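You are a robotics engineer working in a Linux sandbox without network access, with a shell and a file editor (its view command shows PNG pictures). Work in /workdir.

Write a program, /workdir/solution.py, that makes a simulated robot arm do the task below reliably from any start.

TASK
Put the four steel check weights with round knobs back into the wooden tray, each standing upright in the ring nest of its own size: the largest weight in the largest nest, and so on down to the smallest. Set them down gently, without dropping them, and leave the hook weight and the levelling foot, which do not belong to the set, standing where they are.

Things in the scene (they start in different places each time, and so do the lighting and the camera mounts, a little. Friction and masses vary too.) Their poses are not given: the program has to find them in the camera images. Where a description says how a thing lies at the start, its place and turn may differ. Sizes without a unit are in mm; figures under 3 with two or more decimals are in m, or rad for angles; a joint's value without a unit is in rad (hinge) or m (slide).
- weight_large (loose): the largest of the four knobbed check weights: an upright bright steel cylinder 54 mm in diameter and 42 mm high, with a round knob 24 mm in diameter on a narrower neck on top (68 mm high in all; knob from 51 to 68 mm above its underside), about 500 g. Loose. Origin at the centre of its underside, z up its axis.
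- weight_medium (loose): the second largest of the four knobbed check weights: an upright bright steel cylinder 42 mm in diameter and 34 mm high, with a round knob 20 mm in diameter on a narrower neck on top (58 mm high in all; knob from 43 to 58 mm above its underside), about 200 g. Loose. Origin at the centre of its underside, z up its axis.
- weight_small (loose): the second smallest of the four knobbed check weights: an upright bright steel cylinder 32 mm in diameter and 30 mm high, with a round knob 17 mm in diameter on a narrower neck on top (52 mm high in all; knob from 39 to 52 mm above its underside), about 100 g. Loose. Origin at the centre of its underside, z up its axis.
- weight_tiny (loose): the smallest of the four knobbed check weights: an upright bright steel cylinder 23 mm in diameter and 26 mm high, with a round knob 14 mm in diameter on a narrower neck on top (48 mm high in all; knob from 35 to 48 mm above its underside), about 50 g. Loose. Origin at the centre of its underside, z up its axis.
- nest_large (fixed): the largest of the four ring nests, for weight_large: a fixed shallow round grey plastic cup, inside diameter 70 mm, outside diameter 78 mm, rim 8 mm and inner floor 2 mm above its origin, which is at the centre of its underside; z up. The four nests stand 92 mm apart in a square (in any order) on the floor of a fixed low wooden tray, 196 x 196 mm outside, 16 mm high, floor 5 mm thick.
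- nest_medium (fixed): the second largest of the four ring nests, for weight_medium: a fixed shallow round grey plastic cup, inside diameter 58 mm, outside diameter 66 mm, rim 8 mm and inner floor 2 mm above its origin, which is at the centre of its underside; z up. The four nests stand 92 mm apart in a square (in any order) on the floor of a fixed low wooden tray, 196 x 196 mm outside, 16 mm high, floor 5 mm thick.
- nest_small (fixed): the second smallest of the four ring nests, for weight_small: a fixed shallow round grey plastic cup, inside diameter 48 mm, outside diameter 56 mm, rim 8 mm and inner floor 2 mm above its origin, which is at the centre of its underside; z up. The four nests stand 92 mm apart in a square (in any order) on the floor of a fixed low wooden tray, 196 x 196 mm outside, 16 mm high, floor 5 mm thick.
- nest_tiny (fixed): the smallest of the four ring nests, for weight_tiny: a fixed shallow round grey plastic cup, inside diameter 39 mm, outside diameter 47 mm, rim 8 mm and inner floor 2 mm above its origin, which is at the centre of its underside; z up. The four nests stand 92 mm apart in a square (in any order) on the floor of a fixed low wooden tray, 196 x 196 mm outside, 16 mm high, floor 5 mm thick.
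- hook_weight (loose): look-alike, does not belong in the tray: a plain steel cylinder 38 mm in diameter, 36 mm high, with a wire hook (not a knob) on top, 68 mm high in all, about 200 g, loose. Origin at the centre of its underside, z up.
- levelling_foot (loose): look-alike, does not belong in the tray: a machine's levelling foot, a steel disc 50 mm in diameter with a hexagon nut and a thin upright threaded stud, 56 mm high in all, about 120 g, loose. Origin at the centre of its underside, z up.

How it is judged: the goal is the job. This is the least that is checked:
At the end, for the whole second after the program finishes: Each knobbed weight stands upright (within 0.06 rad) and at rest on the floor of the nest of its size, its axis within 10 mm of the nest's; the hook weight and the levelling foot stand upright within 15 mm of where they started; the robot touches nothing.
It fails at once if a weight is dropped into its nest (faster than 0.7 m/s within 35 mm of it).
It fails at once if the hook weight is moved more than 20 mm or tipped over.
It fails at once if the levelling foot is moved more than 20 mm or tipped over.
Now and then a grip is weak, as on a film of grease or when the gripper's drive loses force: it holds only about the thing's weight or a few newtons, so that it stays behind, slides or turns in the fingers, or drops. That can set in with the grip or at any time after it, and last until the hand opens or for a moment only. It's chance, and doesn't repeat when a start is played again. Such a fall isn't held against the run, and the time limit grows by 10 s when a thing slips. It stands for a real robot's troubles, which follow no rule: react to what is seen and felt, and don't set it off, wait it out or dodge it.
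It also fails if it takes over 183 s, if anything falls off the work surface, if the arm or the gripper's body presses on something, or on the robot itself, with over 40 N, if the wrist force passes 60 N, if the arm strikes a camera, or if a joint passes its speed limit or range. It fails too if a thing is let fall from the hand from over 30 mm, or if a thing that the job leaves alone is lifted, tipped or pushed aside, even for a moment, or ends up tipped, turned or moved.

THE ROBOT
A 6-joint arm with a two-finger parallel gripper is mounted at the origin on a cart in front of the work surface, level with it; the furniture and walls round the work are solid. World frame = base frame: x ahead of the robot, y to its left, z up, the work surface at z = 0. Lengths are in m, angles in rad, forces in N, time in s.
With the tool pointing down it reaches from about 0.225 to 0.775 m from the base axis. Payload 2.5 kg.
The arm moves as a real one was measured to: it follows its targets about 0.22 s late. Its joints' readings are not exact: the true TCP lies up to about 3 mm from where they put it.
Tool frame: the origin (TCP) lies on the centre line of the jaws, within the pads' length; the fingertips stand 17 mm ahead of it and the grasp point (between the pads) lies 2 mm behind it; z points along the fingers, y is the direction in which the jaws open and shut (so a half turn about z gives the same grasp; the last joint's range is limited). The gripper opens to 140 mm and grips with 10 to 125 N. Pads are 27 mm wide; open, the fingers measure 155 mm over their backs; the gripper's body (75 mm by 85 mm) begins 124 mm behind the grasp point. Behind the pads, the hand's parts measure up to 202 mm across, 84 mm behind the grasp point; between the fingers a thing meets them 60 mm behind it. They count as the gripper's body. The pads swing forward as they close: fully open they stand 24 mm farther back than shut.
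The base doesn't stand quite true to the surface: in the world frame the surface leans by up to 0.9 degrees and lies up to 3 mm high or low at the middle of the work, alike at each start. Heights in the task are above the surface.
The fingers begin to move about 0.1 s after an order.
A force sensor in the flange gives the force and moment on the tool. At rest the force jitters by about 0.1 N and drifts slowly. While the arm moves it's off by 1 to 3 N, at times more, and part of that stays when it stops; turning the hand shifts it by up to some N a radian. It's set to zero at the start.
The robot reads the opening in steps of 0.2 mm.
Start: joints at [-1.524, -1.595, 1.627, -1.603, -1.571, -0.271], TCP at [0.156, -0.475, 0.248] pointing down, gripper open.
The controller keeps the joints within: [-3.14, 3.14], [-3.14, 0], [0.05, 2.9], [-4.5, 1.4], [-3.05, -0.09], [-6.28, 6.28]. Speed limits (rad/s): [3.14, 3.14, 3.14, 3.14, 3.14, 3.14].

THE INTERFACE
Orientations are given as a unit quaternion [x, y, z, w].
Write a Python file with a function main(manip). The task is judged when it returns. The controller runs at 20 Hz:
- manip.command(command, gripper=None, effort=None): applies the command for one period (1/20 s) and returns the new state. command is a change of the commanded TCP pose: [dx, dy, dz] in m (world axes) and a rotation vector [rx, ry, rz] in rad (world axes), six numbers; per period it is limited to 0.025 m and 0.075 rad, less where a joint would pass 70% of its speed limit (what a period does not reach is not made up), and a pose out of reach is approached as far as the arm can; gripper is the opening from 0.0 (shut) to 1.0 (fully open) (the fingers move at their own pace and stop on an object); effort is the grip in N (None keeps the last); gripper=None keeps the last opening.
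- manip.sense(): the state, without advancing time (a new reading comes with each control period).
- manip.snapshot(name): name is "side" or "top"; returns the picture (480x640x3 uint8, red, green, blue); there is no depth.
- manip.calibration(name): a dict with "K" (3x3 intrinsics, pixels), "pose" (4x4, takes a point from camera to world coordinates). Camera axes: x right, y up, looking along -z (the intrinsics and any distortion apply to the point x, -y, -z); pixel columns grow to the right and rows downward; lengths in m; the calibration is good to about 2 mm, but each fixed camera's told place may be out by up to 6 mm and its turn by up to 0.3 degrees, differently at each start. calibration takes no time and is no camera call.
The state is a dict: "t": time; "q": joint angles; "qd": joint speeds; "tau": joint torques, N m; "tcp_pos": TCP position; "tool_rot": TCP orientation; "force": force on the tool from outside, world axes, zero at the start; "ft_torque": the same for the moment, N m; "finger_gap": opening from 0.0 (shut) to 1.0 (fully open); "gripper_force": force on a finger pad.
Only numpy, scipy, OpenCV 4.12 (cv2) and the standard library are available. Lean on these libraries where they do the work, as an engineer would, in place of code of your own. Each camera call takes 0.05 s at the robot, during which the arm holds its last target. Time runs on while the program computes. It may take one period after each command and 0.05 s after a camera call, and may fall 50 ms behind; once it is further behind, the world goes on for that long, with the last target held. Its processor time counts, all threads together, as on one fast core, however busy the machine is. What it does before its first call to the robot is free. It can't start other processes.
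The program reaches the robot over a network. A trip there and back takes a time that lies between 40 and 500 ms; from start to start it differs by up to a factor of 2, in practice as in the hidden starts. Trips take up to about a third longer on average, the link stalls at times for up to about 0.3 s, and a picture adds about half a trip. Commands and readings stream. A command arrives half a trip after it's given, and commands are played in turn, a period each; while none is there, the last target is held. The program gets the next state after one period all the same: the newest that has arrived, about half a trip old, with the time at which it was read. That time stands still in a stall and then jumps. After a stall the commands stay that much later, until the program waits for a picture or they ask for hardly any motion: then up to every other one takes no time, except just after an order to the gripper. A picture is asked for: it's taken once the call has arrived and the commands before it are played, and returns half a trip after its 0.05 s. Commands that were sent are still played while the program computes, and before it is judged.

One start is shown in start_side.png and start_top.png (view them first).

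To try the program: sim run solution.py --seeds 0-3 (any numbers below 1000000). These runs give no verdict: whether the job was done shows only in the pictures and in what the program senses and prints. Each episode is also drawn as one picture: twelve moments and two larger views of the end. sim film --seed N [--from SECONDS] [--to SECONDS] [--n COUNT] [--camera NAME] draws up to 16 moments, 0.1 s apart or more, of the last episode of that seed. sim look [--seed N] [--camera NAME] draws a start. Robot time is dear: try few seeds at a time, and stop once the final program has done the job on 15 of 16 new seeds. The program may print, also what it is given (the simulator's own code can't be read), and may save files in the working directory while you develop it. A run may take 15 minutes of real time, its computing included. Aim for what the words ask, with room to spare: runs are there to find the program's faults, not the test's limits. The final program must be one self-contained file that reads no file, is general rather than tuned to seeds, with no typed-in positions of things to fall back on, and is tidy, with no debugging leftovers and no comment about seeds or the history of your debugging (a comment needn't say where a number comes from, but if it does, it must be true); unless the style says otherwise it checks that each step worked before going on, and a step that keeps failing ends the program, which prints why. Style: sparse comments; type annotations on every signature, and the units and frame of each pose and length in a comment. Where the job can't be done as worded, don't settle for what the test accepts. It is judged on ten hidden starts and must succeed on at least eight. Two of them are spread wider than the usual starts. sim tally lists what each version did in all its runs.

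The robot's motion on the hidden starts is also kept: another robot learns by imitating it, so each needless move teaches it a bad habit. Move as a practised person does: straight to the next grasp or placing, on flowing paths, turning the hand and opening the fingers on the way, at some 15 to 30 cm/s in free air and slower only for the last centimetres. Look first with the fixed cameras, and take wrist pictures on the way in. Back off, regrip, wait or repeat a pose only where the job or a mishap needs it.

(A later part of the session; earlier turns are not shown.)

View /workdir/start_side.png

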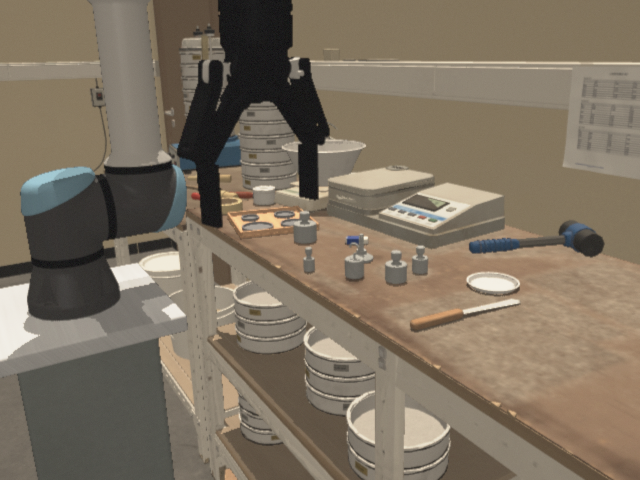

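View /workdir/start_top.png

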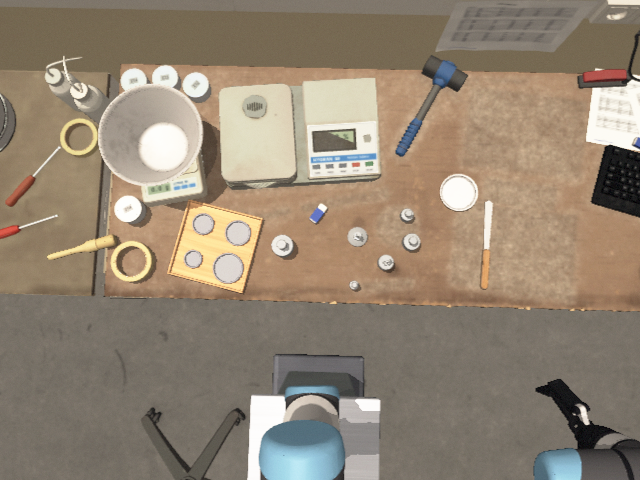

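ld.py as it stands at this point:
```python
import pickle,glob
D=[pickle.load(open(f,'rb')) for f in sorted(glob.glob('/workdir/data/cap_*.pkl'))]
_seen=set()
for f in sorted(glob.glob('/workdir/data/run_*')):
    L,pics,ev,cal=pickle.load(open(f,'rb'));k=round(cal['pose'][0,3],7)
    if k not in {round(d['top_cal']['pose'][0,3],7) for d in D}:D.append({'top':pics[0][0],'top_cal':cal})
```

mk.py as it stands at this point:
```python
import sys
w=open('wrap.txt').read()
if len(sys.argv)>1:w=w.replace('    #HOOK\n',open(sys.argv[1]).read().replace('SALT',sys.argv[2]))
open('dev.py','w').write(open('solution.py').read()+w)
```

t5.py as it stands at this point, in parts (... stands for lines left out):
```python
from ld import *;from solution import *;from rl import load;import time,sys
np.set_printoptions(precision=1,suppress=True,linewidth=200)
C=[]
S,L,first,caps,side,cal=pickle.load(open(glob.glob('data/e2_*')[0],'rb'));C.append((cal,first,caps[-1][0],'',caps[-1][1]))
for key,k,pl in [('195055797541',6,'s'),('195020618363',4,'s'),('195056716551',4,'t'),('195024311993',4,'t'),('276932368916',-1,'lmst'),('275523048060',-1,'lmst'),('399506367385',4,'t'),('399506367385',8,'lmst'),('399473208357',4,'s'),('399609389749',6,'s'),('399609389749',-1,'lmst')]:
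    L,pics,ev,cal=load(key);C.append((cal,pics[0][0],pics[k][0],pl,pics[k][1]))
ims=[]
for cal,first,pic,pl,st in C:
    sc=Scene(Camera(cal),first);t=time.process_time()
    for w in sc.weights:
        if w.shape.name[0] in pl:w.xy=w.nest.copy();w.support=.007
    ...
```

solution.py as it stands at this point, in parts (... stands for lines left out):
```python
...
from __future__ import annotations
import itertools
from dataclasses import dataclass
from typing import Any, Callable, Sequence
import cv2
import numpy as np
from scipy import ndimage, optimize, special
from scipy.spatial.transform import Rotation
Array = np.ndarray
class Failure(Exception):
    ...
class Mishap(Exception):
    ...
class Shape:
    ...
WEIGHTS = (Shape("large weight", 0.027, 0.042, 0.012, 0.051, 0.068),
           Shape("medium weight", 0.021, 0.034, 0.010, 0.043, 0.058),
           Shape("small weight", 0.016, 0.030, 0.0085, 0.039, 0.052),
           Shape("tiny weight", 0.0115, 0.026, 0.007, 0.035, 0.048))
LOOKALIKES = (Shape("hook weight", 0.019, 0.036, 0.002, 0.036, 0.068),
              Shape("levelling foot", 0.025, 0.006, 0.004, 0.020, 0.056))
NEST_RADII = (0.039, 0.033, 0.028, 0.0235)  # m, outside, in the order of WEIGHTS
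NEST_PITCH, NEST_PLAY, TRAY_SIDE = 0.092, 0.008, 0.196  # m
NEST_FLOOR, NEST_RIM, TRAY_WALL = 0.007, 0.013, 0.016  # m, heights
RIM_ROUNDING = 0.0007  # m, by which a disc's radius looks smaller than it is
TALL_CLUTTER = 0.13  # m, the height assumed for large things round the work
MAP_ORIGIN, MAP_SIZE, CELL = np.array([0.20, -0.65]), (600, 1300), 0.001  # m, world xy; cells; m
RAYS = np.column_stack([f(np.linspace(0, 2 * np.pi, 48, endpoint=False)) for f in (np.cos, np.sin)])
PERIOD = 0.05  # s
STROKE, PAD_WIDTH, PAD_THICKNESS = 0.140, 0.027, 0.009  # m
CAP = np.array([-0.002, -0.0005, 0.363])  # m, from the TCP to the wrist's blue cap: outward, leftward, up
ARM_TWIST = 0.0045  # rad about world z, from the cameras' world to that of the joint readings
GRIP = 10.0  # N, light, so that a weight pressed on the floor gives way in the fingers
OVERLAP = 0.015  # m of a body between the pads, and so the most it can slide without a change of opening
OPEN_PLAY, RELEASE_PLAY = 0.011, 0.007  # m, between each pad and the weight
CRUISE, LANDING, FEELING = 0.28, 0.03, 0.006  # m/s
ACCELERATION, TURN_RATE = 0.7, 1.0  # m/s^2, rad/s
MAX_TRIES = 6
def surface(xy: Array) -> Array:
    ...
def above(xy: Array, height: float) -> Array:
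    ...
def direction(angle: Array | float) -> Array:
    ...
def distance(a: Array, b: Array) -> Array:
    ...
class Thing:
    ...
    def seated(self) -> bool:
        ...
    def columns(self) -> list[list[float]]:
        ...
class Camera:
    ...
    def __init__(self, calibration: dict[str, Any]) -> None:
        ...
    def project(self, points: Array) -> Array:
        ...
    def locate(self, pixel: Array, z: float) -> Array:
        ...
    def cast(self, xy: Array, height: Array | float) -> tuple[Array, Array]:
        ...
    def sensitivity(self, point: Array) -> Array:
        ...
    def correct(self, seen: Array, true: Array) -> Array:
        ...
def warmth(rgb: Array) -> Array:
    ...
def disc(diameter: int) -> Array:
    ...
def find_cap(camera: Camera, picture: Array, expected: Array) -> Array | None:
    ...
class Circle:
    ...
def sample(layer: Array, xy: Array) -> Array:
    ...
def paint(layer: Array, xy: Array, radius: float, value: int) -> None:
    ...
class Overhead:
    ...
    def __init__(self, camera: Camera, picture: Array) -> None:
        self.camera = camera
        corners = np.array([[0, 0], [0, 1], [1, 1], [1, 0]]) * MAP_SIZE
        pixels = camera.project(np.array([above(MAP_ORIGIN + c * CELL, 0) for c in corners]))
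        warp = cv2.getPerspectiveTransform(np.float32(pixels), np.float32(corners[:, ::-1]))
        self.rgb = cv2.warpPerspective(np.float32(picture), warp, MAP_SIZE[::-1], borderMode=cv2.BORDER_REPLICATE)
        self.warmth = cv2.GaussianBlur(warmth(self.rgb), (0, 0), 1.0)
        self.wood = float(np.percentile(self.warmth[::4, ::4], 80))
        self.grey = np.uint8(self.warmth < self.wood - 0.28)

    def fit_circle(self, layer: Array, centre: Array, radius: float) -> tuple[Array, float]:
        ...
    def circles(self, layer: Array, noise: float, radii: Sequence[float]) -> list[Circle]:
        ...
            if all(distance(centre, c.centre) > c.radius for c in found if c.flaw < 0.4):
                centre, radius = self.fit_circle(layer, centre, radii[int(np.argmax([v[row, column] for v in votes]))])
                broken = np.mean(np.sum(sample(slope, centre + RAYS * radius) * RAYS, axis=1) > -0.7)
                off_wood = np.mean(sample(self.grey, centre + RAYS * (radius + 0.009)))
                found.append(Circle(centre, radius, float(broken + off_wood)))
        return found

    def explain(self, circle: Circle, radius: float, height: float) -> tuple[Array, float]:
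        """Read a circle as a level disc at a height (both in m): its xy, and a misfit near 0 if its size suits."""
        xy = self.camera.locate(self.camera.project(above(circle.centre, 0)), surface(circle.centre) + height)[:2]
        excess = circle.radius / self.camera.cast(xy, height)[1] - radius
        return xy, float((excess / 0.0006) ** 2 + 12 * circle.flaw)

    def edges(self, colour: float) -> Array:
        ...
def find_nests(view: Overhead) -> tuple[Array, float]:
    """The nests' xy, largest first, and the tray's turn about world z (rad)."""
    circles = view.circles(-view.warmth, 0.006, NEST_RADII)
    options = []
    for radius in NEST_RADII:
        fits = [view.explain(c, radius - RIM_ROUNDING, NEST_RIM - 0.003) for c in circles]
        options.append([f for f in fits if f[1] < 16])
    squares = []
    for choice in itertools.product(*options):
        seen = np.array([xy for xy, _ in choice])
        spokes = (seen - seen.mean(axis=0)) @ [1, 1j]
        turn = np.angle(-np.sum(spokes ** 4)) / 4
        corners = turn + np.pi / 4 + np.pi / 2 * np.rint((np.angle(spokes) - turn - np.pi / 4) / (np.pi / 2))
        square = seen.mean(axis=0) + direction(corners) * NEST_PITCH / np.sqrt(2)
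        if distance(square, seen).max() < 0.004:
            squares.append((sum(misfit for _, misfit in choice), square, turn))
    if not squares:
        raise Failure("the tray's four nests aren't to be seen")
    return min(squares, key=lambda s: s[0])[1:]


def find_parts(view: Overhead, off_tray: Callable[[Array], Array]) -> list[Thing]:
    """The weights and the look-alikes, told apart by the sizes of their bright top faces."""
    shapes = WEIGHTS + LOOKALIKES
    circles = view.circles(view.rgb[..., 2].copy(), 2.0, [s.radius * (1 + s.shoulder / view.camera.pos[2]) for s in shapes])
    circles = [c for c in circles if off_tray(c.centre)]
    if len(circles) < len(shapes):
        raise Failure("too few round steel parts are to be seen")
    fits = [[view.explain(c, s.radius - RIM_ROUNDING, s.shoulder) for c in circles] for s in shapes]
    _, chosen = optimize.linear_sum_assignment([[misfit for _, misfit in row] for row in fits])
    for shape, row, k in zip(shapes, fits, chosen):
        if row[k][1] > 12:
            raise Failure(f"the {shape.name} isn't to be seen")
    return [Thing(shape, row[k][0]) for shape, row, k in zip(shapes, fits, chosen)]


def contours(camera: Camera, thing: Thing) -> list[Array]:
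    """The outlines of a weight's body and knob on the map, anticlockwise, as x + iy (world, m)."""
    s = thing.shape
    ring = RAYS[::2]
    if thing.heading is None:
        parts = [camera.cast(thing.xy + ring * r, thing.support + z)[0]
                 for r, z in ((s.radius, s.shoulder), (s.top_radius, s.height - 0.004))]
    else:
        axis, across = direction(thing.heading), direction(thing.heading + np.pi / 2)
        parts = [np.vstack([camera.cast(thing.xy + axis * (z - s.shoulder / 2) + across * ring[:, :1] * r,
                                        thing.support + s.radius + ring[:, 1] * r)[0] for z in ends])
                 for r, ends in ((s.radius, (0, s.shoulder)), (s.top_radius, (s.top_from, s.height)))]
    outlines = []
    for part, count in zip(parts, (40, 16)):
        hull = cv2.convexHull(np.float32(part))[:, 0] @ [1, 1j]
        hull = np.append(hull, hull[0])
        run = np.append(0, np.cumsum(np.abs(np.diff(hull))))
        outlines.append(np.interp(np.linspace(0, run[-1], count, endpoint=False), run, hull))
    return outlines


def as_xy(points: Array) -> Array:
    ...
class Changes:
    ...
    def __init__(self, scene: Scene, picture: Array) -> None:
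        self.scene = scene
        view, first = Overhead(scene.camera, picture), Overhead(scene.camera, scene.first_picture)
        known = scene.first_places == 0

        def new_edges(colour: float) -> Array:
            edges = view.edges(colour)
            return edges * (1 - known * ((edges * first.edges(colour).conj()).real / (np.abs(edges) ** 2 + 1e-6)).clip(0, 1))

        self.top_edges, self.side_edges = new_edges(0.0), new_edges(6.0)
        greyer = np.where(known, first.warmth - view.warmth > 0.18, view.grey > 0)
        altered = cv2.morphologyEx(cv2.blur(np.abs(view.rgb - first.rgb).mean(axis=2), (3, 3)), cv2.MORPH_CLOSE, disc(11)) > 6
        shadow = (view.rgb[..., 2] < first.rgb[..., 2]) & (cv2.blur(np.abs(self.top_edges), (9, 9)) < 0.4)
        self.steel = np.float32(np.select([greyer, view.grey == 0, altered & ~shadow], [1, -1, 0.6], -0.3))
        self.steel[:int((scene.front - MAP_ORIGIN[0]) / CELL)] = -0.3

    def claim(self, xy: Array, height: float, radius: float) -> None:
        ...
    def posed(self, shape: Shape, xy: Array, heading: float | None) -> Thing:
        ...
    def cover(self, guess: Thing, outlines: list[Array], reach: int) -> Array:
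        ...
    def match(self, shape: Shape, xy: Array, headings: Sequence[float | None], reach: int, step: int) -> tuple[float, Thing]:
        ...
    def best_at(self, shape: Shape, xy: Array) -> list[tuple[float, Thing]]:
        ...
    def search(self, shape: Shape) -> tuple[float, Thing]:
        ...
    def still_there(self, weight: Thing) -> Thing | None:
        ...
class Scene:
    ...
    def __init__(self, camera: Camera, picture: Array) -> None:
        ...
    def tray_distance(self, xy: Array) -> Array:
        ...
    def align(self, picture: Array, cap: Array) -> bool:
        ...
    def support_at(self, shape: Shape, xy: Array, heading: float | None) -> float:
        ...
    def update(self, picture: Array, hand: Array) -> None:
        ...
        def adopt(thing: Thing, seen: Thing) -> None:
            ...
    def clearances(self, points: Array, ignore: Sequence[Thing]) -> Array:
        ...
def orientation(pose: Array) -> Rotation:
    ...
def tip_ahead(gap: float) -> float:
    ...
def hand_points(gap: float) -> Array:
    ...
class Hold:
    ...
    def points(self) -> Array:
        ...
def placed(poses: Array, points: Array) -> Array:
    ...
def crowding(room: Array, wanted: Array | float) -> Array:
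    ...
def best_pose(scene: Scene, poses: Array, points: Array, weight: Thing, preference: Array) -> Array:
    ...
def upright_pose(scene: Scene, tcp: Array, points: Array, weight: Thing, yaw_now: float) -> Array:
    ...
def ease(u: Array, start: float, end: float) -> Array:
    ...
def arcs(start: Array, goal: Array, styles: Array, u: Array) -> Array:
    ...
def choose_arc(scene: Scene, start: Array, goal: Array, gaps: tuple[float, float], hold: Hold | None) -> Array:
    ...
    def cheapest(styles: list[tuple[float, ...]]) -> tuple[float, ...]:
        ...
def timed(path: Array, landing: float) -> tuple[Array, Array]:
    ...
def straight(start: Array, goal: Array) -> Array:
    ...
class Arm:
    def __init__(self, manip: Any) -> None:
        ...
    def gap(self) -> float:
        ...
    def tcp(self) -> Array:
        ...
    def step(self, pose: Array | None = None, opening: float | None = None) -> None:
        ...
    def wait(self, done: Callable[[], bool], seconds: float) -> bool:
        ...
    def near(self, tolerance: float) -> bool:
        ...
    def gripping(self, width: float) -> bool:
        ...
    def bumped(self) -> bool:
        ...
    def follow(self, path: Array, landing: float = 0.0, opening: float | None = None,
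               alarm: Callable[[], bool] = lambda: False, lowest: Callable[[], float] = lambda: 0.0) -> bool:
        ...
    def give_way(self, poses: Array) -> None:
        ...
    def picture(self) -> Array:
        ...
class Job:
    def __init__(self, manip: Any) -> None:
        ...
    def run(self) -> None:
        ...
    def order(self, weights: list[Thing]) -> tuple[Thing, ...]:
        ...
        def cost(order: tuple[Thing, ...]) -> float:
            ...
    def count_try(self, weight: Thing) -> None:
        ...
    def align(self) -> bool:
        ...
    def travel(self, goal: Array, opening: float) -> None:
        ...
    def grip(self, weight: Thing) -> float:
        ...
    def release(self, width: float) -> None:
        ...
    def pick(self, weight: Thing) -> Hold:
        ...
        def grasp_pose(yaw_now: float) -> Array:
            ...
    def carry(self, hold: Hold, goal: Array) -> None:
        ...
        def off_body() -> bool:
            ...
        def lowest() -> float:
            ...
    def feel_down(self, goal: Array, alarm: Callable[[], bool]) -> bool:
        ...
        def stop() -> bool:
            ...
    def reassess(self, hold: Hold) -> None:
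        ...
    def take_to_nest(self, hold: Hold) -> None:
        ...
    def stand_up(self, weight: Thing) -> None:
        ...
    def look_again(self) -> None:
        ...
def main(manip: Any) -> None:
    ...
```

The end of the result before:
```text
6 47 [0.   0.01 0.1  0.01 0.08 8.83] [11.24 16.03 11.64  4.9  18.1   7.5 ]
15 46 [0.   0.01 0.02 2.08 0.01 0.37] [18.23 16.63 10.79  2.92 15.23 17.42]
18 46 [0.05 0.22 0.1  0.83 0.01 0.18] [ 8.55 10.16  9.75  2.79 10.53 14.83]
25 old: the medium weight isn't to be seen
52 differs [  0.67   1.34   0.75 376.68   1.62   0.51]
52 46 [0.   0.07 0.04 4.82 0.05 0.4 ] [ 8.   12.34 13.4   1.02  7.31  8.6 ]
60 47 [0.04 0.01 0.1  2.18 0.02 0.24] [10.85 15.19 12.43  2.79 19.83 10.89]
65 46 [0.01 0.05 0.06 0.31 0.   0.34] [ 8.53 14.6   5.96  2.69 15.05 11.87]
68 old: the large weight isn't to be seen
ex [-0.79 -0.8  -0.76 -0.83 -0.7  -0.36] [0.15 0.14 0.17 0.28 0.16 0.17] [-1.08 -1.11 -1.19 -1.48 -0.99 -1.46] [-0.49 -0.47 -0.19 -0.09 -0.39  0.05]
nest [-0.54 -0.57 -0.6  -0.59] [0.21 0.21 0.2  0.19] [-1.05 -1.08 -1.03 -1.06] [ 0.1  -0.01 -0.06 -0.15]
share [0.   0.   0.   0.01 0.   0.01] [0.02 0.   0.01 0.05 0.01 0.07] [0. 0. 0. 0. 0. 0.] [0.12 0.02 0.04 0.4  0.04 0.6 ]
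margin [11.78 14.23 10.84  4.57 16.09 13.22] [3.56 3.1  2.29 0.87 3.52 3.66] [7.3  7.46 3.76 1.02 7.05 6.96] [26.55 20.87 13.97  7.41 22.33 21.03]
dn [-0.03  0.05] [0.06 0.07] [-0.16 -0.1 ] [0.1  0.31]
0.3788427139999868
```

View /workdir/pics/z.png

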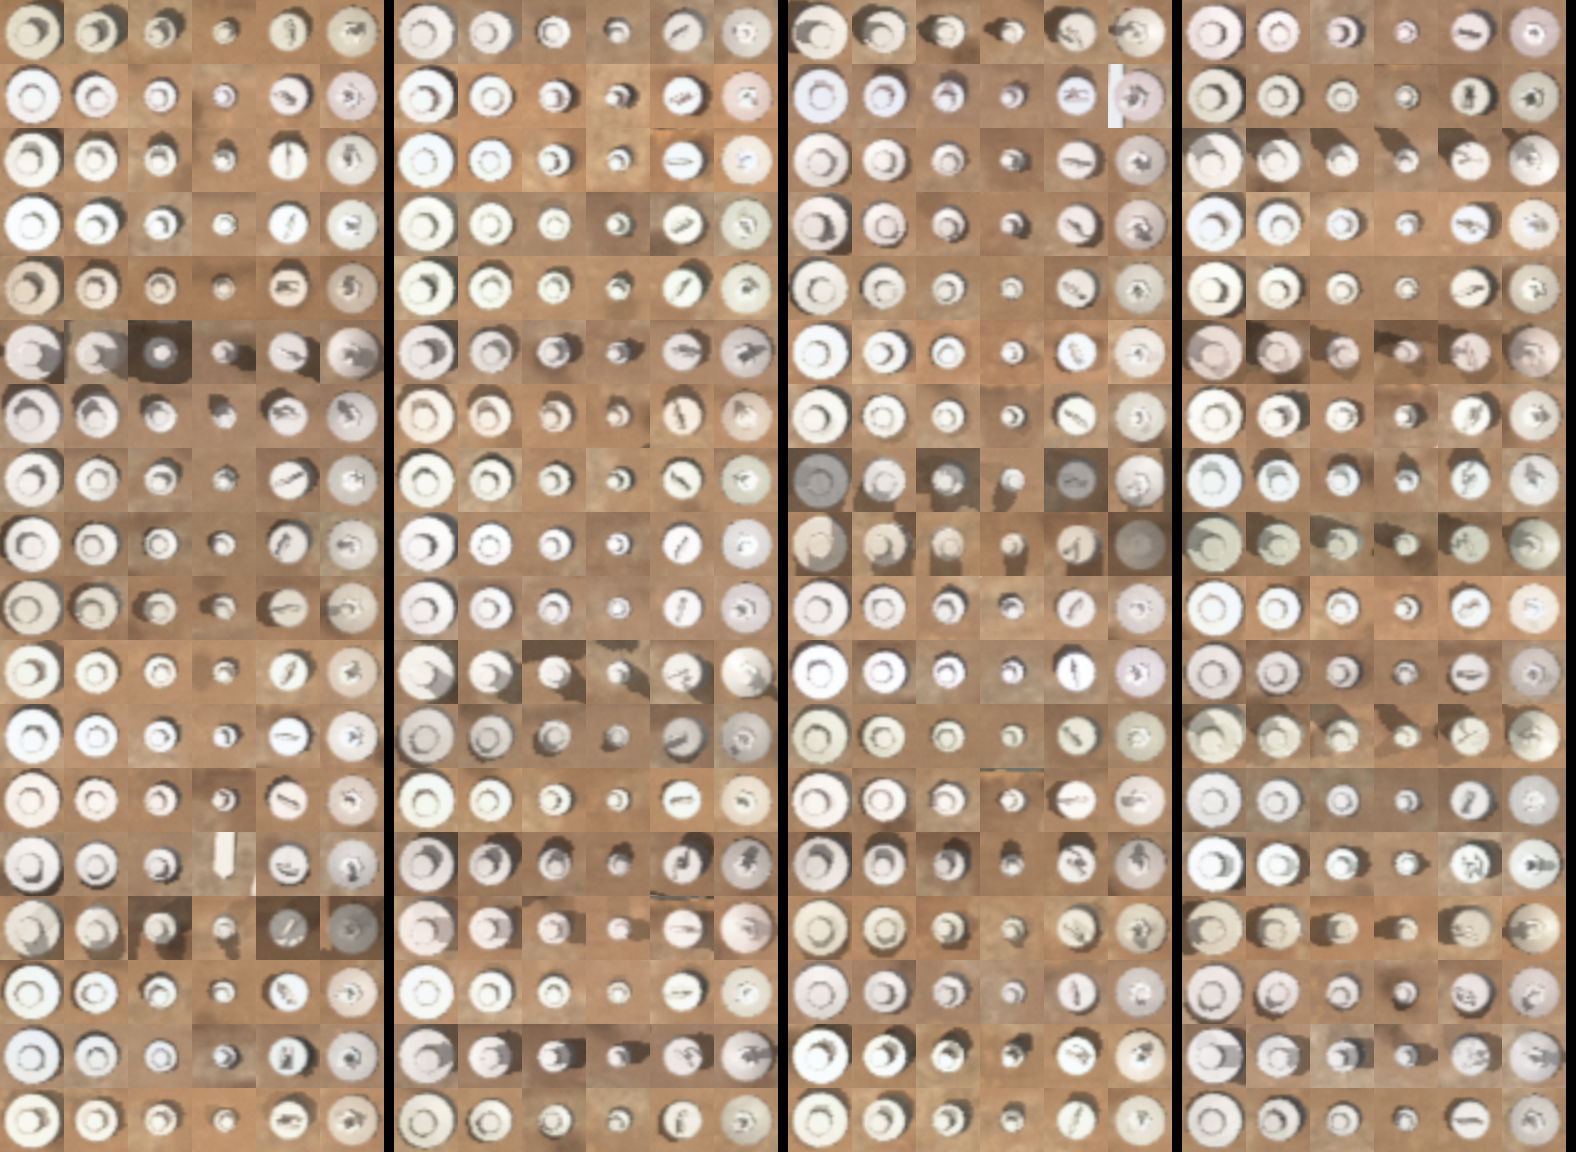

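```bash
cd /workdir; python3 - <<'E'
from ld import *;from solution import *;import sol_old
d=D[52];sc=Scene(Camera(d['top_cal']),d['top']);v=Overhead(sc.camera,d['top']);tr=sol_old.Scene(sol_old.Camera(d['top_cal']),d['top']).weights[3].xy
q=(tr-MAP_ORIGIN)*1000;im=cv2.resize(cv2.getRectSubPix(v.rgb,(61,61),(q[1],q[0])),None,fx=10,fy=10,interpolation=cv2.INTER_NEAREST)
for c in v.circles(v.rgb[...,2].copy(),2.,[s.radius*(1+s.shoulder/1.34) for s in WEIGHTS+LOOKALIKES]):
    if distance(c.centre,tr)<.03:print(c,tr);cv2.circle(im,tuple(np.int32(((c.centre-tr)*1000+30.5)*10)[::-1].tolist()),int(c.radius*1e4),(255,0,0))
cv2.imwrite('pics/z.png',np.uint8(im)[...,::-1])
E
```

View /workdir/pics/z.png

```text
Circle(centre=array([ 0.47458234, -0.08040009]), radius=np.float64(0.009180568028977494), flaw=0.125) [ 0.47490037 -0.07752053]
```

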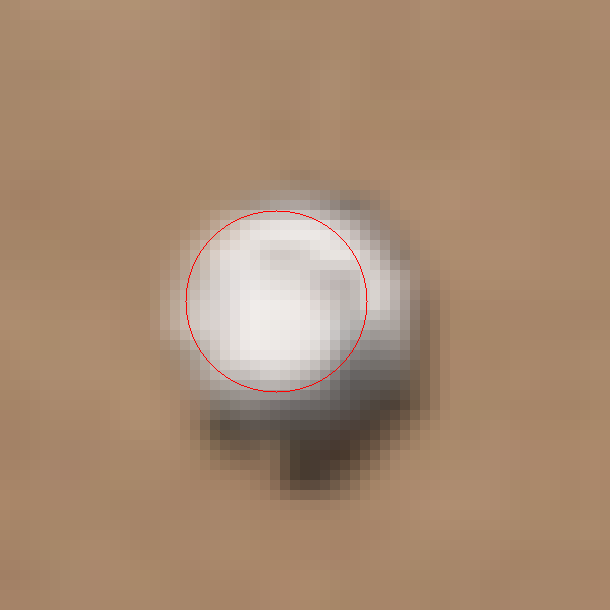

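```bash
cd /workdir; python3 - <<'E'
s=open('solution.py').read()
def rep(a,b,n=1):
    global s
    assert s.count(a)==n,(s.count(a),a);s=s.replace(a,b)
rep('''    def explain(self, circle: Circle, radius: float, height: float) -> tuple[Array, float]:
        """Read a circle as a level disc at a height (both in m): its xy, and a misfit near 0 if its size suits."""''','''    def explain(self, circle: Circle, radius: float, height: float, tolerance: float) -> tuple[Array, float]:
        """Read a circle as a level disc at a height (all in m): its xy, and a misfit near 0 if its size suits."""''')
rep("""[1] - radius
        return xy, float((excess / 0.0006) ** 2""","""[1] + RIM_ROUNDING - radius
        return xy, float((excess / tolerance) ** 2""")
rep("view.explain(c, radius - RIM_ROUNDING, NEST_RIM - 0.003)","view.explain(c, radius, NEST_RIM - 0.003, 0.0008)")
a=s.index("    fits = [[view.explain(c, s.radius - RIM");b=s.index("def contours(")
s=s[:a]+'''    faces = np.array([sample(blue, c.centre + np.vstack([RAYS * share for share in (0.2, 0.45, 0.7)]) * c.radius) for c in circles])
    featureless = 5 * (1 - faces.std(axis=1) / faces.mean(axis=1) / 0.07).clip(0)
    places, misfits = [], []
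    for shape in shapes:
        tolerance = 0.3 * min(abs(shape.radius - s.radius) for s in shapes if s is not shape)
        xy, misfit = zip(*(view.explain(c, shape.radius, shape.shoulder, tolerance) for c in circles))
        places.append(xy)
        misfits.append(misfit + featureless * (shape in WEIGHTS))
    things = []
    for row, k in zip(*optimize.linear_sum_assignment(misfits)):
        if misfits[row][k] > 13:
            raise Failure(f"the {shapes[row].name} isn't to be seen")
        things.append(Thing(shapes[row], places[row][k]))
    return things


'''+s[b:]
rep("    circles = view.circles(view.rgb[..., 2].copy(), 2.0,","    blue = view.rgb[..., 2].copy()\n    circles = view.circles(blue, 2.0,")
rep("""        self.steel = np.float32(np.select([greyer, view.grey == 0, altered & ~shadow], [1, -1, 0.6], -0.3))
""","""        on_wood = ~known | (first.grey == 0)
        self.steel = np.float32(np.select([greyer, on_wood, altered & ~shadow], [1, -1, 0.6], -0.3))
""")
rep("self.grey = np.uint8(self.warmth < self.wood - 0.28)","self.grey = np.uint8(self.warmth < self.wood - 0.25)")
open('solution.py','w').write(s)
E
cat > t6.py <<'E'
from ld import *;from solution import *;import sol_old,solution
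np.set_printoptions(precision=2,suppress=True,linewidth=200)
lsa=optimize.linear_sum_assignment;cur={}
def spy(F):cur['F']=np.array(F);return lsa(F)
optimize.linear_sum_assignment=spy;MM=[];MF=[]
for k,d in enumerate(D):
    try:sc=Scene(Camera(d['top_cal']),d['top'])
    except Failure as e:print(k,e);continue
    F=cur['F'];r,c=lsa(F);tot=F[r,c].sum();m=[]
    for i in range(6):
        G=F.copy();G[i,c[i]]=999;m.append(G[lsa(G)].sum()-tot)
    MM.append(m);MF.append(F[r,c])
    if min(m)<3:print(k,F[r,c],np.array(m))
    if abs(sc.front-.381)>.012:print(k,'front',sc.front)
    try:
        o=sol_old.Scene(sol_old.Camera(d['top_cal']),d['top']);dp=[distance(a.xy,b.xy)*1e3 for a,b in zip(o.things,sc.things)]+[distance(a.nest,b.nest)*1e3 for a,b in zip(o.weights,sc.weights)]
        if max(dp)>3:print(k,'differs',np.array(dp))
    except Exception as e:print(k,'old:',e)
print('margin',np.min(MM,0),np.median(MM,0),'misfit',np.max(MF,0))
E
python3 t6.py; sed -i "s/('399609389749',-1,'lmst')\]/('399609389749',-1,'lmst'),('695672662762',3,'lmst'),('674696260292',3,'lmst'),('674648858785',3,'lmst')]/" t5.py; python3 t5.py
```

```text
25 old: the medium weight isn't to be seen
52 [0.   0.08 0.02 3.96 0.05 0.4 ] [ 8.5  15.21 16.54  2.53  7.3   9.85]
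57 [0.12 0.01 0.   0.49 0.18 0.87] [ 9.96 12.27 11.6   2.8  19.5   9.39]
68 old: the large weight isn't to be seen
margin [8.5  7.58 4.69 2.53 7.3  7.11] [11.01 16.86 11.87  6.03 16.83 13.78] misfit [1.5  0.77 0.64 3.96 0.56 9.41]
1.7 l None 1.72/1.13 n-0.19 | m 1.83 1.00/1.36 n-0.27 | s None 1.47/0.85 n-0.25 | t 1.52 1.20/1.92 n-0.13
0.8 l 3.14 1.09/1.44 n-0.31 | m None 1.70/1.09 n-0.27 | s None 0.95/0.61 n0.95 | t None 1.34/0.46 n0.24
0.6 l None 1.69/1.16 n-0.24 | m 1.52 1.04/1.44 n-0.27 | s None 0.87/0.61 n0.85 | t None 1.29/0.38 n-0.14
0.6 l None 1.84/1.32 n-0.33 | m 3.14 0.80/1.31 n-0.23 | s None 1.58/0.91 n-0.20 | t None 0.84/0.44 n0.85
0.6 l None 1.75/1.12 n-0.21 | m 4.29 1.30/1.95 n-0.28 | s None 1.51/0.89 n-0.25 | t None 0.84/0.52 n0.84
0.4 l None 1.07/0.90 n1.09 | m None 0.97/0.79 n0.96 | s None 0.77/0.62 n0.76 | t None 0.70/0.55 n0.70
0.4 l None 1.33/0.84 n1.32 | m None 1.18/0.83 n1.16 | s None 1.11/0.73 n1.08 | t None 0.79/0.58 n0.80
0.6 l None 1.83/1.35 n-0.33 | m 3.5 0.74/0.86 n-0.30 | s None 1.57/0.95 n0.95 | t None 0.94/0.57 n0.93
0.6 l None 1.33/0.91 n1.35 | m 3.04 0.95/1.15 n0.95 | s None 1.06/0.66 n1.06 | t None 0.96/0.56 n0.95
0.7 l None 1.69/1.17 n-0.29 | m 2.09 0.98/1.16 n-0.17 | s None 0.91/1.27 n0.89 | t None 1.30/0.38 n-0.17
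0.8 l 5.39 0.86/1.41 n-0.31 | m None 1.69/1.12 n0.33 | s None 0.95/0.64 n0.96 | t None 1.35/0.49 n-0.18
0.4 l None 1.15/0.83 n1.16 | m None 0.98/0.81 n0.98 | s None 0.96/0.65 n0.97 | t None 0.79/0.48 n0.79
0.4 l None 1.29/0.91 n1.29 | m None 1.07/0.92 n1.10 | s None 0.99/0.85 n0.98 | t None 0.73/0.54 n0.70
0.7 l None 1.11/0.90 n0.80 | m None 1.19/0.77 n1.19 | s None 1.22/0.62 n1.20 | t None 1.15/0.48 n1.15
0.4 l None 1.32/0.89 n1.32 | m None 1.27/0.85 n1.28 | s None 1.01/0.72 n0.99 | t None 0.82/0.39 n0.78
```

```bash
cd /workdir; sed -i 's/else 0.6)$/else 0.7)/' solution.py; cat > t8.py <<'E'
from ld import *;from solution import *
rng=np.random.default_rng(0);bad=0
for k,d in enumerate(D):
    ref=Scene(Camera(d['top_cal']),d['top'])
    for j in range(2):
        g=rng.uniform(.5,1.25)*rng.uniform(.88,1.12,3);im=np.uint8((255*(d['top']/255)**rng.uniform(.85,1.2)*g+rng.normal(0,2,d['top'].shape)).clip(0,255))
        try:
            sc=Scene(Camera(d['top_cal']),im);e=max([distance(a.xy,b.xy) for a,b in zip(ref.things,sc.things)]+[distance(a.nest,b.nest) for a,b in zip(ref.weights,sc.weights)]+[abs(sc.front-ref.front)/3])
            if e>.0035:print(k,g.round(2),'off',e,sc.front);bad+=1
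        except Failure as e:print(k,g.round(2),e);bad+=1
print(bad,'of',2*len(D))
E
python3 t8.py; python3 mk.py hook_drop.txt 5; sim run dev.py --seeds 40-43 | grep -v "near.* True [01]\|drawn\|cap"; sed -n '/^# -* planning/,$p' solution.py
```

```text
8 [1.27 1.13 1.13] the tray's four nests aren't to be seen
15 [1.28 1.19 1.05] the tray's four nests aren't to be seen
38 [1.31 1.22 1.32] the tray's four nests aren't to be seen
45 [1.36 1.14 1.3 ] the tray's four nests aren't to be seen
4 of 144
seed 40: ran (48.9 s, 2.48 s of it while the program computed)
  peaks (forces smoothed over 0.04 s; joint_speed as a share of its limit): {'wrist_N': 9.71, 'joint_speed': 0.2}
  printed:
    288799681899.pkl
    INJECTED drop large weight
    dropped: looking again
      near large weight False False -0.97 [ -18.9 -244. ]
      search large weight 1.49 [581. 191.] None
    INJECTED drop small weight
    dropped: looking again
      near small weight False False -0.78 [ 123.7 -300.4]
      search small weight 1.53 [522.  89.] None
    all four weights stand in their nests
seed 41: ran (78.12 s, 4.28 s of it while the program computed)
  peaks (forces smoothed over 0.04 s; joint_speed as a share of its limit): {'wrist_N': 12.18, 'joint_speed': 0.53}
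  printed:
    288822841617.pkl
    INJECTED drop tiny weight
    dropped: looking again
      near tiny weight False False -0.58 [ -41.  -345.4]
      search tiny weight 1.58 [560. 109.] 1.208996938995747
    INJECTED drop tiny weight
    dropped: looking again
      near tiny weight False False -0.61 [ -19.9 -203.1]
      search tiny weight 1.32 [574. 202.] 0.050000000000000044
    the medium weight slipped out: looking again
      near medium weight False False 0.08 [ 118.2 -156. ]
      search medium weight 1.56 [599.  49.] None
    all four weights stand in their nests
seed 42: ran (49.03 s, 2.9 s of it while the program computed)
  peaks (forces smoothed over 0.04 s; joint_speed as a share of its limit): {'wrist_N': 11.11, 'joint_speed': 0.25}
  printed:
    288867706675.pkl
    INJECTED drop large weight
    dropped: looking again
      near large weight False False -0.96 [ -33.9 -468.1]
      search large weight 1.76 [461.  30.] None
    INJECTED drop medium weight
    dropped: looking again
      near medium weight False False -0.98 [ 166.2 -363.8]
      search medium weight 1.68 [511.  59.] None
    all four weights stand in their nests
seed 43: ran (75.08 s, 3.77 s of it while the program computed)
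  peaks (forces smoothed over 0.04 s; joint_speed as a share of its limit): {'wrist_N': 24.88, 'joint_speed': 0.45}
  printed:
    288865980735.pkl
    INJECTED drop small weight
    dropped: looking again
      near small weight False False -0.75 [-122.8 -497.8]
      search small weight 1.18 [526. 159.] 1.882595714594046
    INJECTED drop tiny weight
    dropped: looking again
      near tiny weight False False -0.52 [-143.9 -208.7]
      search tiny weight 1.82 [495.  65.] 0.5735987755982989
    all four weights stand in their nests
4 run
# ---------------------------------------------------------------- planning

def orientation(pose: Array) -> Rotation:
    """Tool to world, for one or many hand poses."""
    return Rotation.from_euler("ZY", pose[..., 3:]) * Rotation.from_euler("x", np.pi)


def tip_ahead(gap: float) -> float:
    """How far (m) the fingertips stand ahead of the TCP at an opening (m)."""
    return 0.017 - (0.1 - np.sqrt(0.1 ** 2 - (gap / 2 - 0.005) ** 2))


def hand_points(gap: float) -> Array:
    """Points over the fingers, knuckles and body at an opening (m); tool frame, m."""
    tip, inner = tip_ahead(gap), gap / 2
    pads = itertools.product((-PAD_WIDTH / 2, 0, PAD_WIDTH / 2), (inner, inner + PAD_THICKNESS), (tip, tip - 0.025, tip - 0.05))
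    links = [(x, y, z) for z, flare in ((-0.062, 0.025), (-0.086, 0.04), (-0.11, 0.04))
             for x in (-0.019, 0.019) for y in np.linspace(0.01, inner + flare, 3)]
    body = itertools.product((-0.04, 0.04), (0.015, 0.043), (-0.126, -0.155, -0.185, -0.215))
    half = np.array([*pads, *links, *body])
    return np.vstack([half, half * [1, -1, 1]])


@dataclass
class Hold:
    """A weight in the hand."""
    weight: Thing
    gap: float  # m
    base: Array  # m, the middle of its underside in the tool frame
    axis: Array  # from underside to knob, tool frame
    slack: float = 0.0  # m, how much lower it may hang

    def points(self) -> Array:
        """The rim of its underside where it hangs lowest; tool frame, m."""
        ring = RAYS[::4] * self.weight.shape.radius
        return self.base - self.slack * self.axis + ring @ np.array([[0, 1, 0], np.cross([0, 1, 0], self.axis)])


def placed(poses: Array, points: Array) -> Array:
    """Tool-frame points (m) in the world frame, for each hand pose."""
    return poses[:, None, :3] + points @ orientation(poses).as_matrix().transpose(0, 2, 1)


def crowding(room: Array, wanted: Array | float) -> Array:
    """A cost that rises steeply as clearances (m) fall short; the steel parts count most."""
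    return (np.maximum(wanted - room, 0) / wanted) ** 4 @ [1.0, 0.2]


def best_pose(scene: Scene, poses: Array, points: Array, weight: Thing, preference: Array) -> Array:
    """Of some hand poses at a weight, the one with most room round the tool-frame points (m)."""
    room = scene.clearances(placed(poses, points), [weight])
    return poses[np.argmin(20 * crowding(room, np.array([0.022, 0.012])) + preference)]


def upright_pose(scene: Scene, tcp: Array, points: Array, weight: Thing, yaw_now: float) -> Array:
    """A downward hand pose at a world point (m), turned no more than room demands."""
    yaws = np.append(yaw_now, np.radians(np.arange(-90, 91, 7.5)))
    poses = np.array([[*tcp, yaw, 0] for yaw in yaws])
    return best_pose(scene, poses, points, weight, 0.3 * np.abs(yaws - yaw_now) + 0.2 * np.abs(yaws))


def ease(u: Array, start: float, end: float) -> Array:
    w = np.clip((u - start) / (end - start), 0, 1)
    return w * w * (3 - 2 * w)


def arcs(start: Array, goal: Array, styles: Array, u: Array) -> Array:
    """Bezier paths of hand poses that leave and arrive vertically.

    A style is (lift at the start, lift at the goal, first swerve, second swerve), in m.
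    """
    run = goal[:3] - start[:3]
    side = np.array([-run[1], run[0], 0]) / max(np.hypot(run[0], run[1]), 0.2)
    shares = np.array([0, 0, 0, 1 / 3, 2 / 3, 1, 1, 1])
    lifts = np.array([[0, 1, 1, 1, 0, 0, 0, 0], [0, 0, 0, 0, 1, 1, 1, 0]])
    controls = start[:3] + shares[:, None] * run + (styles[:, :2] @ lifts)[..., None] * [0, 0, 1]
    controls[:, 3:5] += styles[:, 2:, None] * side
    k = np.arange(8)
    basis = special.comb(7, k) * u[:, None] ** k * (1 - u[:, None]) ** (7 - k)
    angles = start[3:] + ease(u, 0.12, 0.8)[:, None] * (goal[3:] - start[3:])
    return np.concatenate([basis @ controls, np.broadcast_to(angles, (len(styles), *angles.shape))], axis=2)


def choose_arc(scene: Scene, start: Array, goal: Array, gaps: tuple[float, float], hold: Hold | None) -> Array:
    """The shortest roomy path between hand poses, as the opening (m) changes; a load is kept low."""
    u = np.linspace(0, 1, 36)
    points = np.array([hand_points(gaps[0] + (gaps[1] - gaps[0]) * w) for w in ease(u, 0.3, 0.5)])
    if hold:
        points = np.concatenate([points, np.broadcast_to(hold.points(), (len(u), *hold.points().shape))], axis=1)

    def cheapest(styles: list[tuple[float, ...]]) -> tuple[float, ...]:
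        paths = arcs(start, goal, np.array(styles), u)
        xyz = paths[..., :3]
        swept = xyz[:, :, None] + (placed(paths[0], points) - xyz[0, :, None])
        room = scene.clearances(swept, [hold.weight] if hold else [])
        from_ends = [room[:, [k]].clip(0.004) + 0.2 * distance(xyz[..., :2], xyz[:, [k], :2])[..., None] for k in (0, -1)]
        density = 1 + 100 * crowding(room, np.minimum(np.minimum(*from_ends), [0.026, 0.014]))
        if hold:
            over_edge = min(scene.front + 0.04, start[0], goal[0]) - xyz[..., 0]
            density += 100 * over_edge.clip(0) + 7 * (xyz[..., 2] - goal[2]).clip(0)
        costs = np.sum(distance(xyz[:, 1:], xyz[:, :-1]) * (density[:, 1:] + density[:, :-1]) / 2, axis=1)
        return styles[int(np.argmin(costs + 0.15 * np.abs(np.array(styles)[:, 2:]).sum(axis=1)))]

    lifts = (0.045, 0.06, 0.08, 0.10, 0.125, 0.15)
    swerves = np.linspace(-0.12, 0.12, 7) if hold else (0.0,)
    style = cheapest([(h, h, a, b) for h in (0.045, 0.10) for a in swerves for b in swerves])
    style = cheapest([(a, b, *s) for a in (0.0, *lifts) for b in (0.0, *lifts) for s in {style[2:], (0.0, 0.0)}
                      if (a or start[2] > 0.09) and (b or goal[2] > 0.09)])
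    return arcs(start, goal, np.array([style]), np.linspace(0, 1, 400))[0]


def timed(path: Array, landing: float) -> tuple[Array, Array]:
    """One hand pose per period along a path, slow for its last stretch (m), and each one's share of it."""
    steps = np.diff(path, axis=0)
    lengths = np.maximum(np.linalg.norm(steps[:, :3], axis=1), 1e-7)
    bend = np.linalg.norm(np.gradient(steps[:, :3] / lengths[:, None], axis=0), axis=1) / lengths
    limit = np.minimum(CRUISE, np.sqrt(ACCELERATION / (bend + 1e-6)).clip(0.03))
    limit = np.minimum(limit, TURN_RATE * lengths / (np.linalg.norm(steps[:, 3:], axis=1) + 1e-9))
    run = np.append(0, np.cumsum(lengths))
    limit = np.where(run[-1] - run[1:] < landing, np.minimum(limit, LANDING), limit)
    squared = np.concatenate([[0], limit[:-1] ** 2, [0]])
    gain = 2 * ACCELERATION * run
    squared = np.minimum.accumulate(squared - gain) + gain
    speed = np.sqrt((np.minimum.accumulate((squared + gain)[::-1])[::-1] - gain).clip(0))
    times = np.append(0, np.cumsum(2 * lengths / (speed[1:] + speed[:-1])))
    ticks = np.linspace(0, times[-1], int(times[-1] / PERIOD) + 2)
    table = np.column_stack([path, np.linspace(0, 1, len(path))])
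    table = np.column_stack([np.interp(ticks, times, column) for column in table.T])
    table = np.vstack([ndimage.uniform_filter1d(table, 3, axis=0, mode="nearest"), table[-1]])
    return table[:, :5], table[:, 5]


def straight(start: Array, goal: Array) -> Array:
    return np.linspace(start, goal, 100)


# ---------------------------------------------------------------- acting

class Arm:
    def __init__(self, manip: Any) -> None:
        self.manip = manip
        self.state = self.previous = manip.sense()
        self.turn = Rotation.from_quat(self.state["tool_rot"])  # commanded, tool to world
        tool_x = self.turn.apply([1, 0, 0])
        self.pose = np.array([*self.state["tcp_pos"], np.arctan2(tool_x[1], tool_x[0]), 0])  # commanded
        self.opening = self.gap  # m, commanded
        self.forces = [np.array(self.state["force"])] * 12

    @property
    def gap(self) -> float:
        """The measured opening, m."""
        return self.state["finger_gap"] * STROKE

    @property
    def tcp(self) -> Array:
        """The measured TCP; world frame, m."""
        return np.array(self.state["tcp_pos"])

    def step(self, pose: Array | None = None, opening: float | None = None) -> None:
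        """Command a hand pose and an opening (m) for one period."""
        pose = self.pose if pose is None else pose
        turn = orientation(pose)
        change = np.append(pose[:3] - self.pose[:3], (turn * self.turn.inv()).as_rotvec())
        self.previous = self.state
        if opening is None or opening == self.opening:
            self.state = self.manip.command(change)
        else:
            self.opening = opening
            self.state = self.manip.command(change, opening / STROKE, GRIP)
        self.pose, self.turn = pose, turn
        self.forces = self.forces[1:] + [np.array(self.state["force"])]

    def wait(self, done: Callable[[], bool], seconds: float) -> bool:
        for _ in range(round(seconds / PERIOD)):
            if done():
                return True
            self.step()
        return done()

    def near(self, tolerance: float) -> bool:
        """Whether the TCP is within a tolerance (m) of its target."""
        return bool(distance(self.tcp, self.pose[:3]) < tolerance)

    def gripping(self, width: float) -> bool:
        """Whether the fingers have come to rest on a thing of some width (m)."""
        before, now = self.previous, self.state
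        at_rest = now["t"] > before["t"] + 0.02 and abs(now["finger_gap"] - before["finger_gap"]) * STROKE < 0.0003
        return bool(at_rest and (now["gripper_force"] > 0.6 * GRIP or self.gap < width + 0.001))

    def bumped(self) -> bool:
        push = self.forces[-1] - np.median(self.forces[:-3], axis=0)
        return bool(push[2] > 8 or np.hypot(push[0], push[1]) > 12)

    def follow(self, path: Array, landing: float = 0.0, opening: float | None = None,
               alarm: Callable[[], bool] = lambda: False, lowest: Callable[[], float] = lambda: 0.0) -> bool:
        """Run along a path of hand poses, setting the opening (m) on the way; False if it had to stop.

        The second half of the path keeps above the world z (m) that lowest gives.
        """
        poses, shares = timed(path, landing)
        for k, (pose, share) in enumerate(zip(poses, shares)):
            if share > 0.5:
                pose[2] = max(pose[2], lowest())
            self.step(pose, opening if share > 0.3 else None)
            if alarm():
                speed = pose - poses[max(k - 1, 0)]
                for part in (0.7, 0.4, 0.15) if share < 0.7 else ():
                    self.step(self.pose + part * speed)
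                return False
            if share > 0.2 and self.bumped():
                self.give_way(poses[:k + 1])
                return False
        return True

    def give_way(self, poses: Array) -> None:
        """Draw the target back along the hand poses sent, to where the arm met resistance."""
        reached = int(np.argmin(distance(poses[:, :3], self.tcp)))
        goal = np.append(self.tcp, poses[reached, 3:])
        goal[2] = max(goal[2], self.pose[2])
        for pose in np.linspace(self.pose, goal, int(distance(self.pose[:3], goal[:3]) / 0.02) + 2)[1:]:
            self.step(pose)

    def picture(self) -> Array:
        picture = self.manip.snapshot("top")
        self.state = self.manip.sense()
        return picture


class Job:
    def __init__(self, manip: Any) -> None:
        self.arm = Arm(manip)
        self.scene = Scene(Camera(manip.calibration("top")), self.arm.picture())
        self.aligned_on_bench = self.aligned_on_tray = False

    def run(self) -> None:
        while todo := [w for w in self.scene.weights if not w.seated()]:
            try:
                for weight in self.order(todo):
                    self.count_try(weight)
                    if weight.heading is not None:
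                        self.stand_up(weight)
                        break
                    self.take_to_nest(self.pick(weight))
            except Mishap as mishap:
                print(f"{mishap}: looking again")
            self.look_again()

    def order(self, weights: list[Thing]) -> tuple[Thing, ...]:
        """The order with the least empty travel and the fewest weights in the way."""
        def cost(order: tuple[Thing, ...]) -> float:
            total, hand = 0.0, self.arm.pose[:2]
            for k, weight in enumerate(order):
                way = np.linspace(weight.xy, weight.nest, 30)
                others = [w.nest for w in order[:k]] + [w.xy for w in order[k + 1:]]
                total += distance(hand, weight.xy) + 0.08 * sum(distance(way, xy).min() < 0.06 for xy in others)
                total += 10 * sum(distance(weight.nest, w.xy) < 0.08 for w in order[k + 1:])
                hand = weight.nest
            return total

        return min(itertools.permutations(weights), key=cost)

    def count_try(self, weight: Thing) -> None:
        weight.tries += 1
        weight.felt_floor = False
        if weight.tries > MAX_TRIES:
            raise Failure(f"the {weight.shape.name} isn't in its nest after {MAX_TRIES} tries")

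    def align(self) -> bool:
        """Check the top camera against the arm, which must be nearly at rest and pointing down."""
        picture = self.arm.picture()
        aligned = self.scene.align(picture, self.arm.tcp + Rotation.from_euler("z", self.arm.state["q"][0]).apply(CAP))
        if not aligned:
            print("the wrist's cap wasn't found in the picture: the calibration stays as it is")
        return aligned

    def travel(self, goal: Array, opening: float) -> None:
        """Move the empty hand to a hand pose, setting the opening (m) on the way."""
        path = choose_arc(self.scene, self.arm.pose, goal, (self.arm.opening, opening), None)
        if not self.arm.follow(path, opening=opening):
            raise Mishap("the hand bumped into something")

    def grip(self, weight: Thing) -> float:
        """Close on a weight's body; returns the opening (m)."""
        arm = self.arm
        if not arm.wait(lambda: arm.near(0.012) or arm.bumped(), 3) or arm.bumped():
            arm.give_way(arm.pose[None])
            raise Mishap(f"the fingers didn't get round the {weight.shape.name}")
        width = 2 * weight.shape.radius
        for _ in range(3):
            arm.step(opening=0.0)
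            arm.wait(lambda: arm.gap < width - 0.004 or arm.gripping(width), 2.5)
            on_body = -0.004 < arm.gap - width < (0.002 if weight.heading is None else 0.008)
            if on_body and arm.state["gripper_force"] > 0.6 * GRIP:
                return arm.gap
            self.release(width)
            if not on_body:
                raise Mishap(f"the fingers missed the {weight.shape.name}")
            print(f"the grip on the {weight.shape.name} is weak: gripping again")
        raise Failure("the gripper has lost its force")

    def release(self, width: float) -> None:
        """Let go of a thing of some width (m)."""
        self.arm.step(opening=width + 2 * RELEASE_PLAY)
        if not self.arm.wait(lambda: self.arm.gap > width + 0.002, 3):
            raise Failure("the gripper doesn't open")

    def pick(self, weight: Thing) -> Hold:
        arm, shape = self.arm, weight.shape
        width = 2 * shape.radius
        opening = width + 2 * OPEN_PLAY
        tcp_height = max(0.013, shape.shoulder - OVERLAP) + tip_ahead(width)  # m over its underside

        def grasp_pose(yaw_now: float) -> Array:
            return upright_pose(self.scene, above(weight.xy, weight.support + tcp_height), hand_points(opening), weight, yaw_now)

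        if self.aligned_on_bench:
            self.travel(grasp_pose(arm.pose[3]), opening)
        else:
            self.travel(grasp_pose(0.0) + [0, 0, 0.075, 0, 0], opening)
            arm.wait(lambda: arm.near(0.02), 2)
            self.aligned_on_bench = self.align() or self.align()
            goal = np.append(above(weight.xy, weight.support + tcp_height), arm.pose[3:])
            path = straight(arm.pose, goal)
            path[:, :2] = arm.pose[:2] + ease(np.linspace(0, 1, len(path)), 0, 0.4)[:, None] * (goal - arm.pose)[:2]
            if not arm.follow(path):
                raise Mishap("the hand bumped into something")
        return Hold(weight, self.grip(weight), np.array([0, 0, tcp_height]), np.array([0, 0, -1.0]))

    def carry(self, hold: Hold, goal: Array) -> None:
        """Take a weight to a hand pose and lower it until it's felt to stand; hold follows any slide."""
        arm, shape = self.arm, hold.weight.shape
        goal_turn = orientation(goal)
        base = goal[:3] + goal_turn.apply(hold.base)
        hardest = 0.0

        def off_body() -> bool:
            return arm.gap < min(hold.gap, 2 * shape.radius) - 0.003

        def lowest() -> float:
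            nonlocal hardest
            hardest = max(hardest, arm.state["gripper_force"])
            if not hold.slack and (arm.gap < hold.gap - 0.0005 or arm.state["gripper_force"] < hardest - 1.5):
                print(f"the grip on the {shape.name} wavered: feeling for the floor")
                hold.slack = OVERLAP
            return goal[2] + hold.slack

        for _ in range(MAX_TRIES):
            goal = np.append(base - goal_turn.apply(hold.base) - [0, 0, 0.0005], goal[3:])
            path = choose_arc(self.scene, arm.pose, goal + [0, 0, hold.slack, 0, 0], (hold.gap, hold.gap), hold)
            if arm.follow(path, 0.006, alarm=off_body, lowest=lowest):
                if self.feel_down(goal, off_body):
                    return
            elif not off_body() and distance(arm.tcp[:2], goal[:2]) < 0.005:
                return
            self.reassess(hold)
        raise Failure(f"the {shape.name} keeps snagging on its way")

    def feel_down(self, goal: Array, alarm: Callable[[], bool]) -> bool:
        """Sink to a hand pose, and a little beyond if need be, until the load is borne; False on alarm."""
        arm = self.arm
        unloaded = np.median(arm.forces[-8:], axis=0)[2]

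        def stop() -> bool:
            return bool(arm.forces[-1][2] > unloaded + 2.5 or alarm())

        while arm.pose[2] > goal[2] + 1e-4 and not stop():
            arm.step(arm.pose - [0, 0, FEELING * PERIOD, 0, 0])
        for _ in range(4):
            arm.wait(lambda: stop() or arm.tcp[2] < arm.pose[2] + 0.0002, 1.5)
            if stop():
                break
            arm.step(arm.pose - [0, 0, 0.001, 0, 0])
        if arm.forces[-1][2] > unloaded + 2.5 and arm.tcp[2] > goal[2] + 0.004:
            arm.give_way(arm.pose[None])
        return not alarm()

    def reassess(self, hold: Hold) -> None:
        """Work out from the opening how a weight hangs after it slid or snagged."""
        arm, shape = self.arm, hold.weight.shape
        for _ in range(6):
            arm.step()
        if arm.gap < 2 * shape.top_radius - 0.005:
            raise Mishap(f"the {shape.name} slipped out")
        print(f"the {shape.name} slid in the fingers")
        tip = tip_ahead(arm.gap)
        if arm.gap > 2 * shape.radius - 0.004:
            hold.slack = OVERLAP
        else:
            hold.base, hold.axis = np.array([0, 0, tip + shape.shoulder + 0.003]), np.array([0, 0, -1.0])
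            hold.slack = shape.height - shape.shoulder
        hold.gap = arm.gap

    def take_to_nest(self, hold: Hold) -> None:
        arm, weight = self.arm, hold.weight
        width = 2 * weight.shape.radius
        points = hand_points(width + 2 * RELEASE_PLAY)
        goal = upright_pose(self.scene, above(weight.nest, NEST_FLOOR + hold.base[2]), points, weight, arm.pose[3])
        self.carry(hold, goal)
        weight.felt_floor = bool(not hold.slack and abs(arm.tcp[2] - goal[2]) < 0.003)
        weight.xy, weight.support, weight.heading = weight.nest.copy(), NEST_FLOOR, None
        if weight.felt_floor and not self.aligned_on_tray:
            arm.step(opening=width + 2 * RELEASE_PLAY)
            self.aligned_on_tray = self.align()
        self.release(width)

    def stand_up(self, weight: Thing) -> None:
        """Grip a fallen weight from its knob end, swing the hand a quarter turn and stand it on the bench."""
        arm, scene, shape = self.arm, self.scene, weight.shape
        width, lean = 2 * shape.radius, np.radians(30)
        opening = width + 2 * OPEN_PLAY
        half_turns = round((weight.heading - arm.pose[3]) / np.pi)
        sign = -1 if half_turns % 2 else 1
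        depth = min(0.012, (shape.radius - (0.013 if weight.support else 0.010)) / np.cos(lean))  # m, tips past its axis
        along = max(shape.shoulder / 2, 0.017 + depth / 2)  # m from its underside
        axis = np.append(direction(weight.heading), 0)
        base = above(weight.xy, weight.support + shape.radius) - axis * shape.shoulder / 2
        pose = np.array([0, 0, 0, weight.heading - half_turns * np.pi, sign * lean])
        turn = orientation(pose)
        pose[:3] = base + axis * along + turn.apply([0, 0, depth - tip_ahead(width)])
        if scene.clearances(placed(pose[None], hand_points(opening)), scene.weights)[0, 0] < 0.001:
            raise Failure(f"the fallen {shape.name} can't be gripped without touching a part that must stay")
        self.travel(pose, opening)
        hold = Hold(weight, self.grip(weight), turn.inv().apply(base + 0.002 * axis - pose[:3]), turn.inv().apply(axis), 0.008)

        spots = weight.xy + list(itertools.product(np.arange(-0.2, 0.21, 0.02), np.arange(-0.6, 0.61, 0.02)))
        spots = spots[(spots[:, 0] > scene.front + 0.06) & (np.linalg.norm(spots, axis=1) < 0.56)]
        spots = spots[scene.tray_distance(spots) > 0.05]
        poses = np.array([[*above(xy, 0), np.arctan2(xy[1], xy[0]) + side, sign * (lean - np.pi / 2)]
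                          for xy in spots for side in (-np.pi / 2, np.pi / 2)])
        poses[:, :3] -= orientation(poses).apply(hold.base)
        points = np.vstack([hand_points(opening), hold.points() + 0.016 * hold.axis])
        goal = best_pose(scene, poses, points, weight, distance(poses[:, :2], weight.xy) + 0.1 * np.abs(poses[:, 3] - pose[3]))
        self.carry(hold, goal)
        self.release(width)
        weight.xy, weight.support, weight.heading = placed(goal[None], hold.base[None])[0, 0, :2], 0.0, None

    def look_again(self) -> None:
        """Draw back to the near edge of the bench, out of the top camera's way, and find the weights."""
        arm = self.arm
        for shift in (0.0, -0.15):
            goal = np.array([self.scene.front - 0.05, arm.pose[1] + shift, 0.15, arm.pose[3], 0])
            path = arcs(arm.pose, goal, np.array([[max(0.16 - arm.pose[2], 0.01), 0, 0, 0]]), np.linspace(0, 1, 400))[0]
            if not arm.follow(path):
                raise Failure("the hand bumped into something while drawing back")
            arm.wait(lambda: arm.near(0.02), 2)
            try:
                self.scene.update(arm.picture(), placed(arm.pose[None], hand_points(arm.gap))[0])
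                return
            except Mishap as mishap:
                reason = str(mishap)
        raise Failure(reason)


def main(manip: Any) -> None:
    try:
        Job(manip).run()
        print("all four weights stand in their nests")
    except Failure as failure:
        print(f"stopped: {failure}")
```

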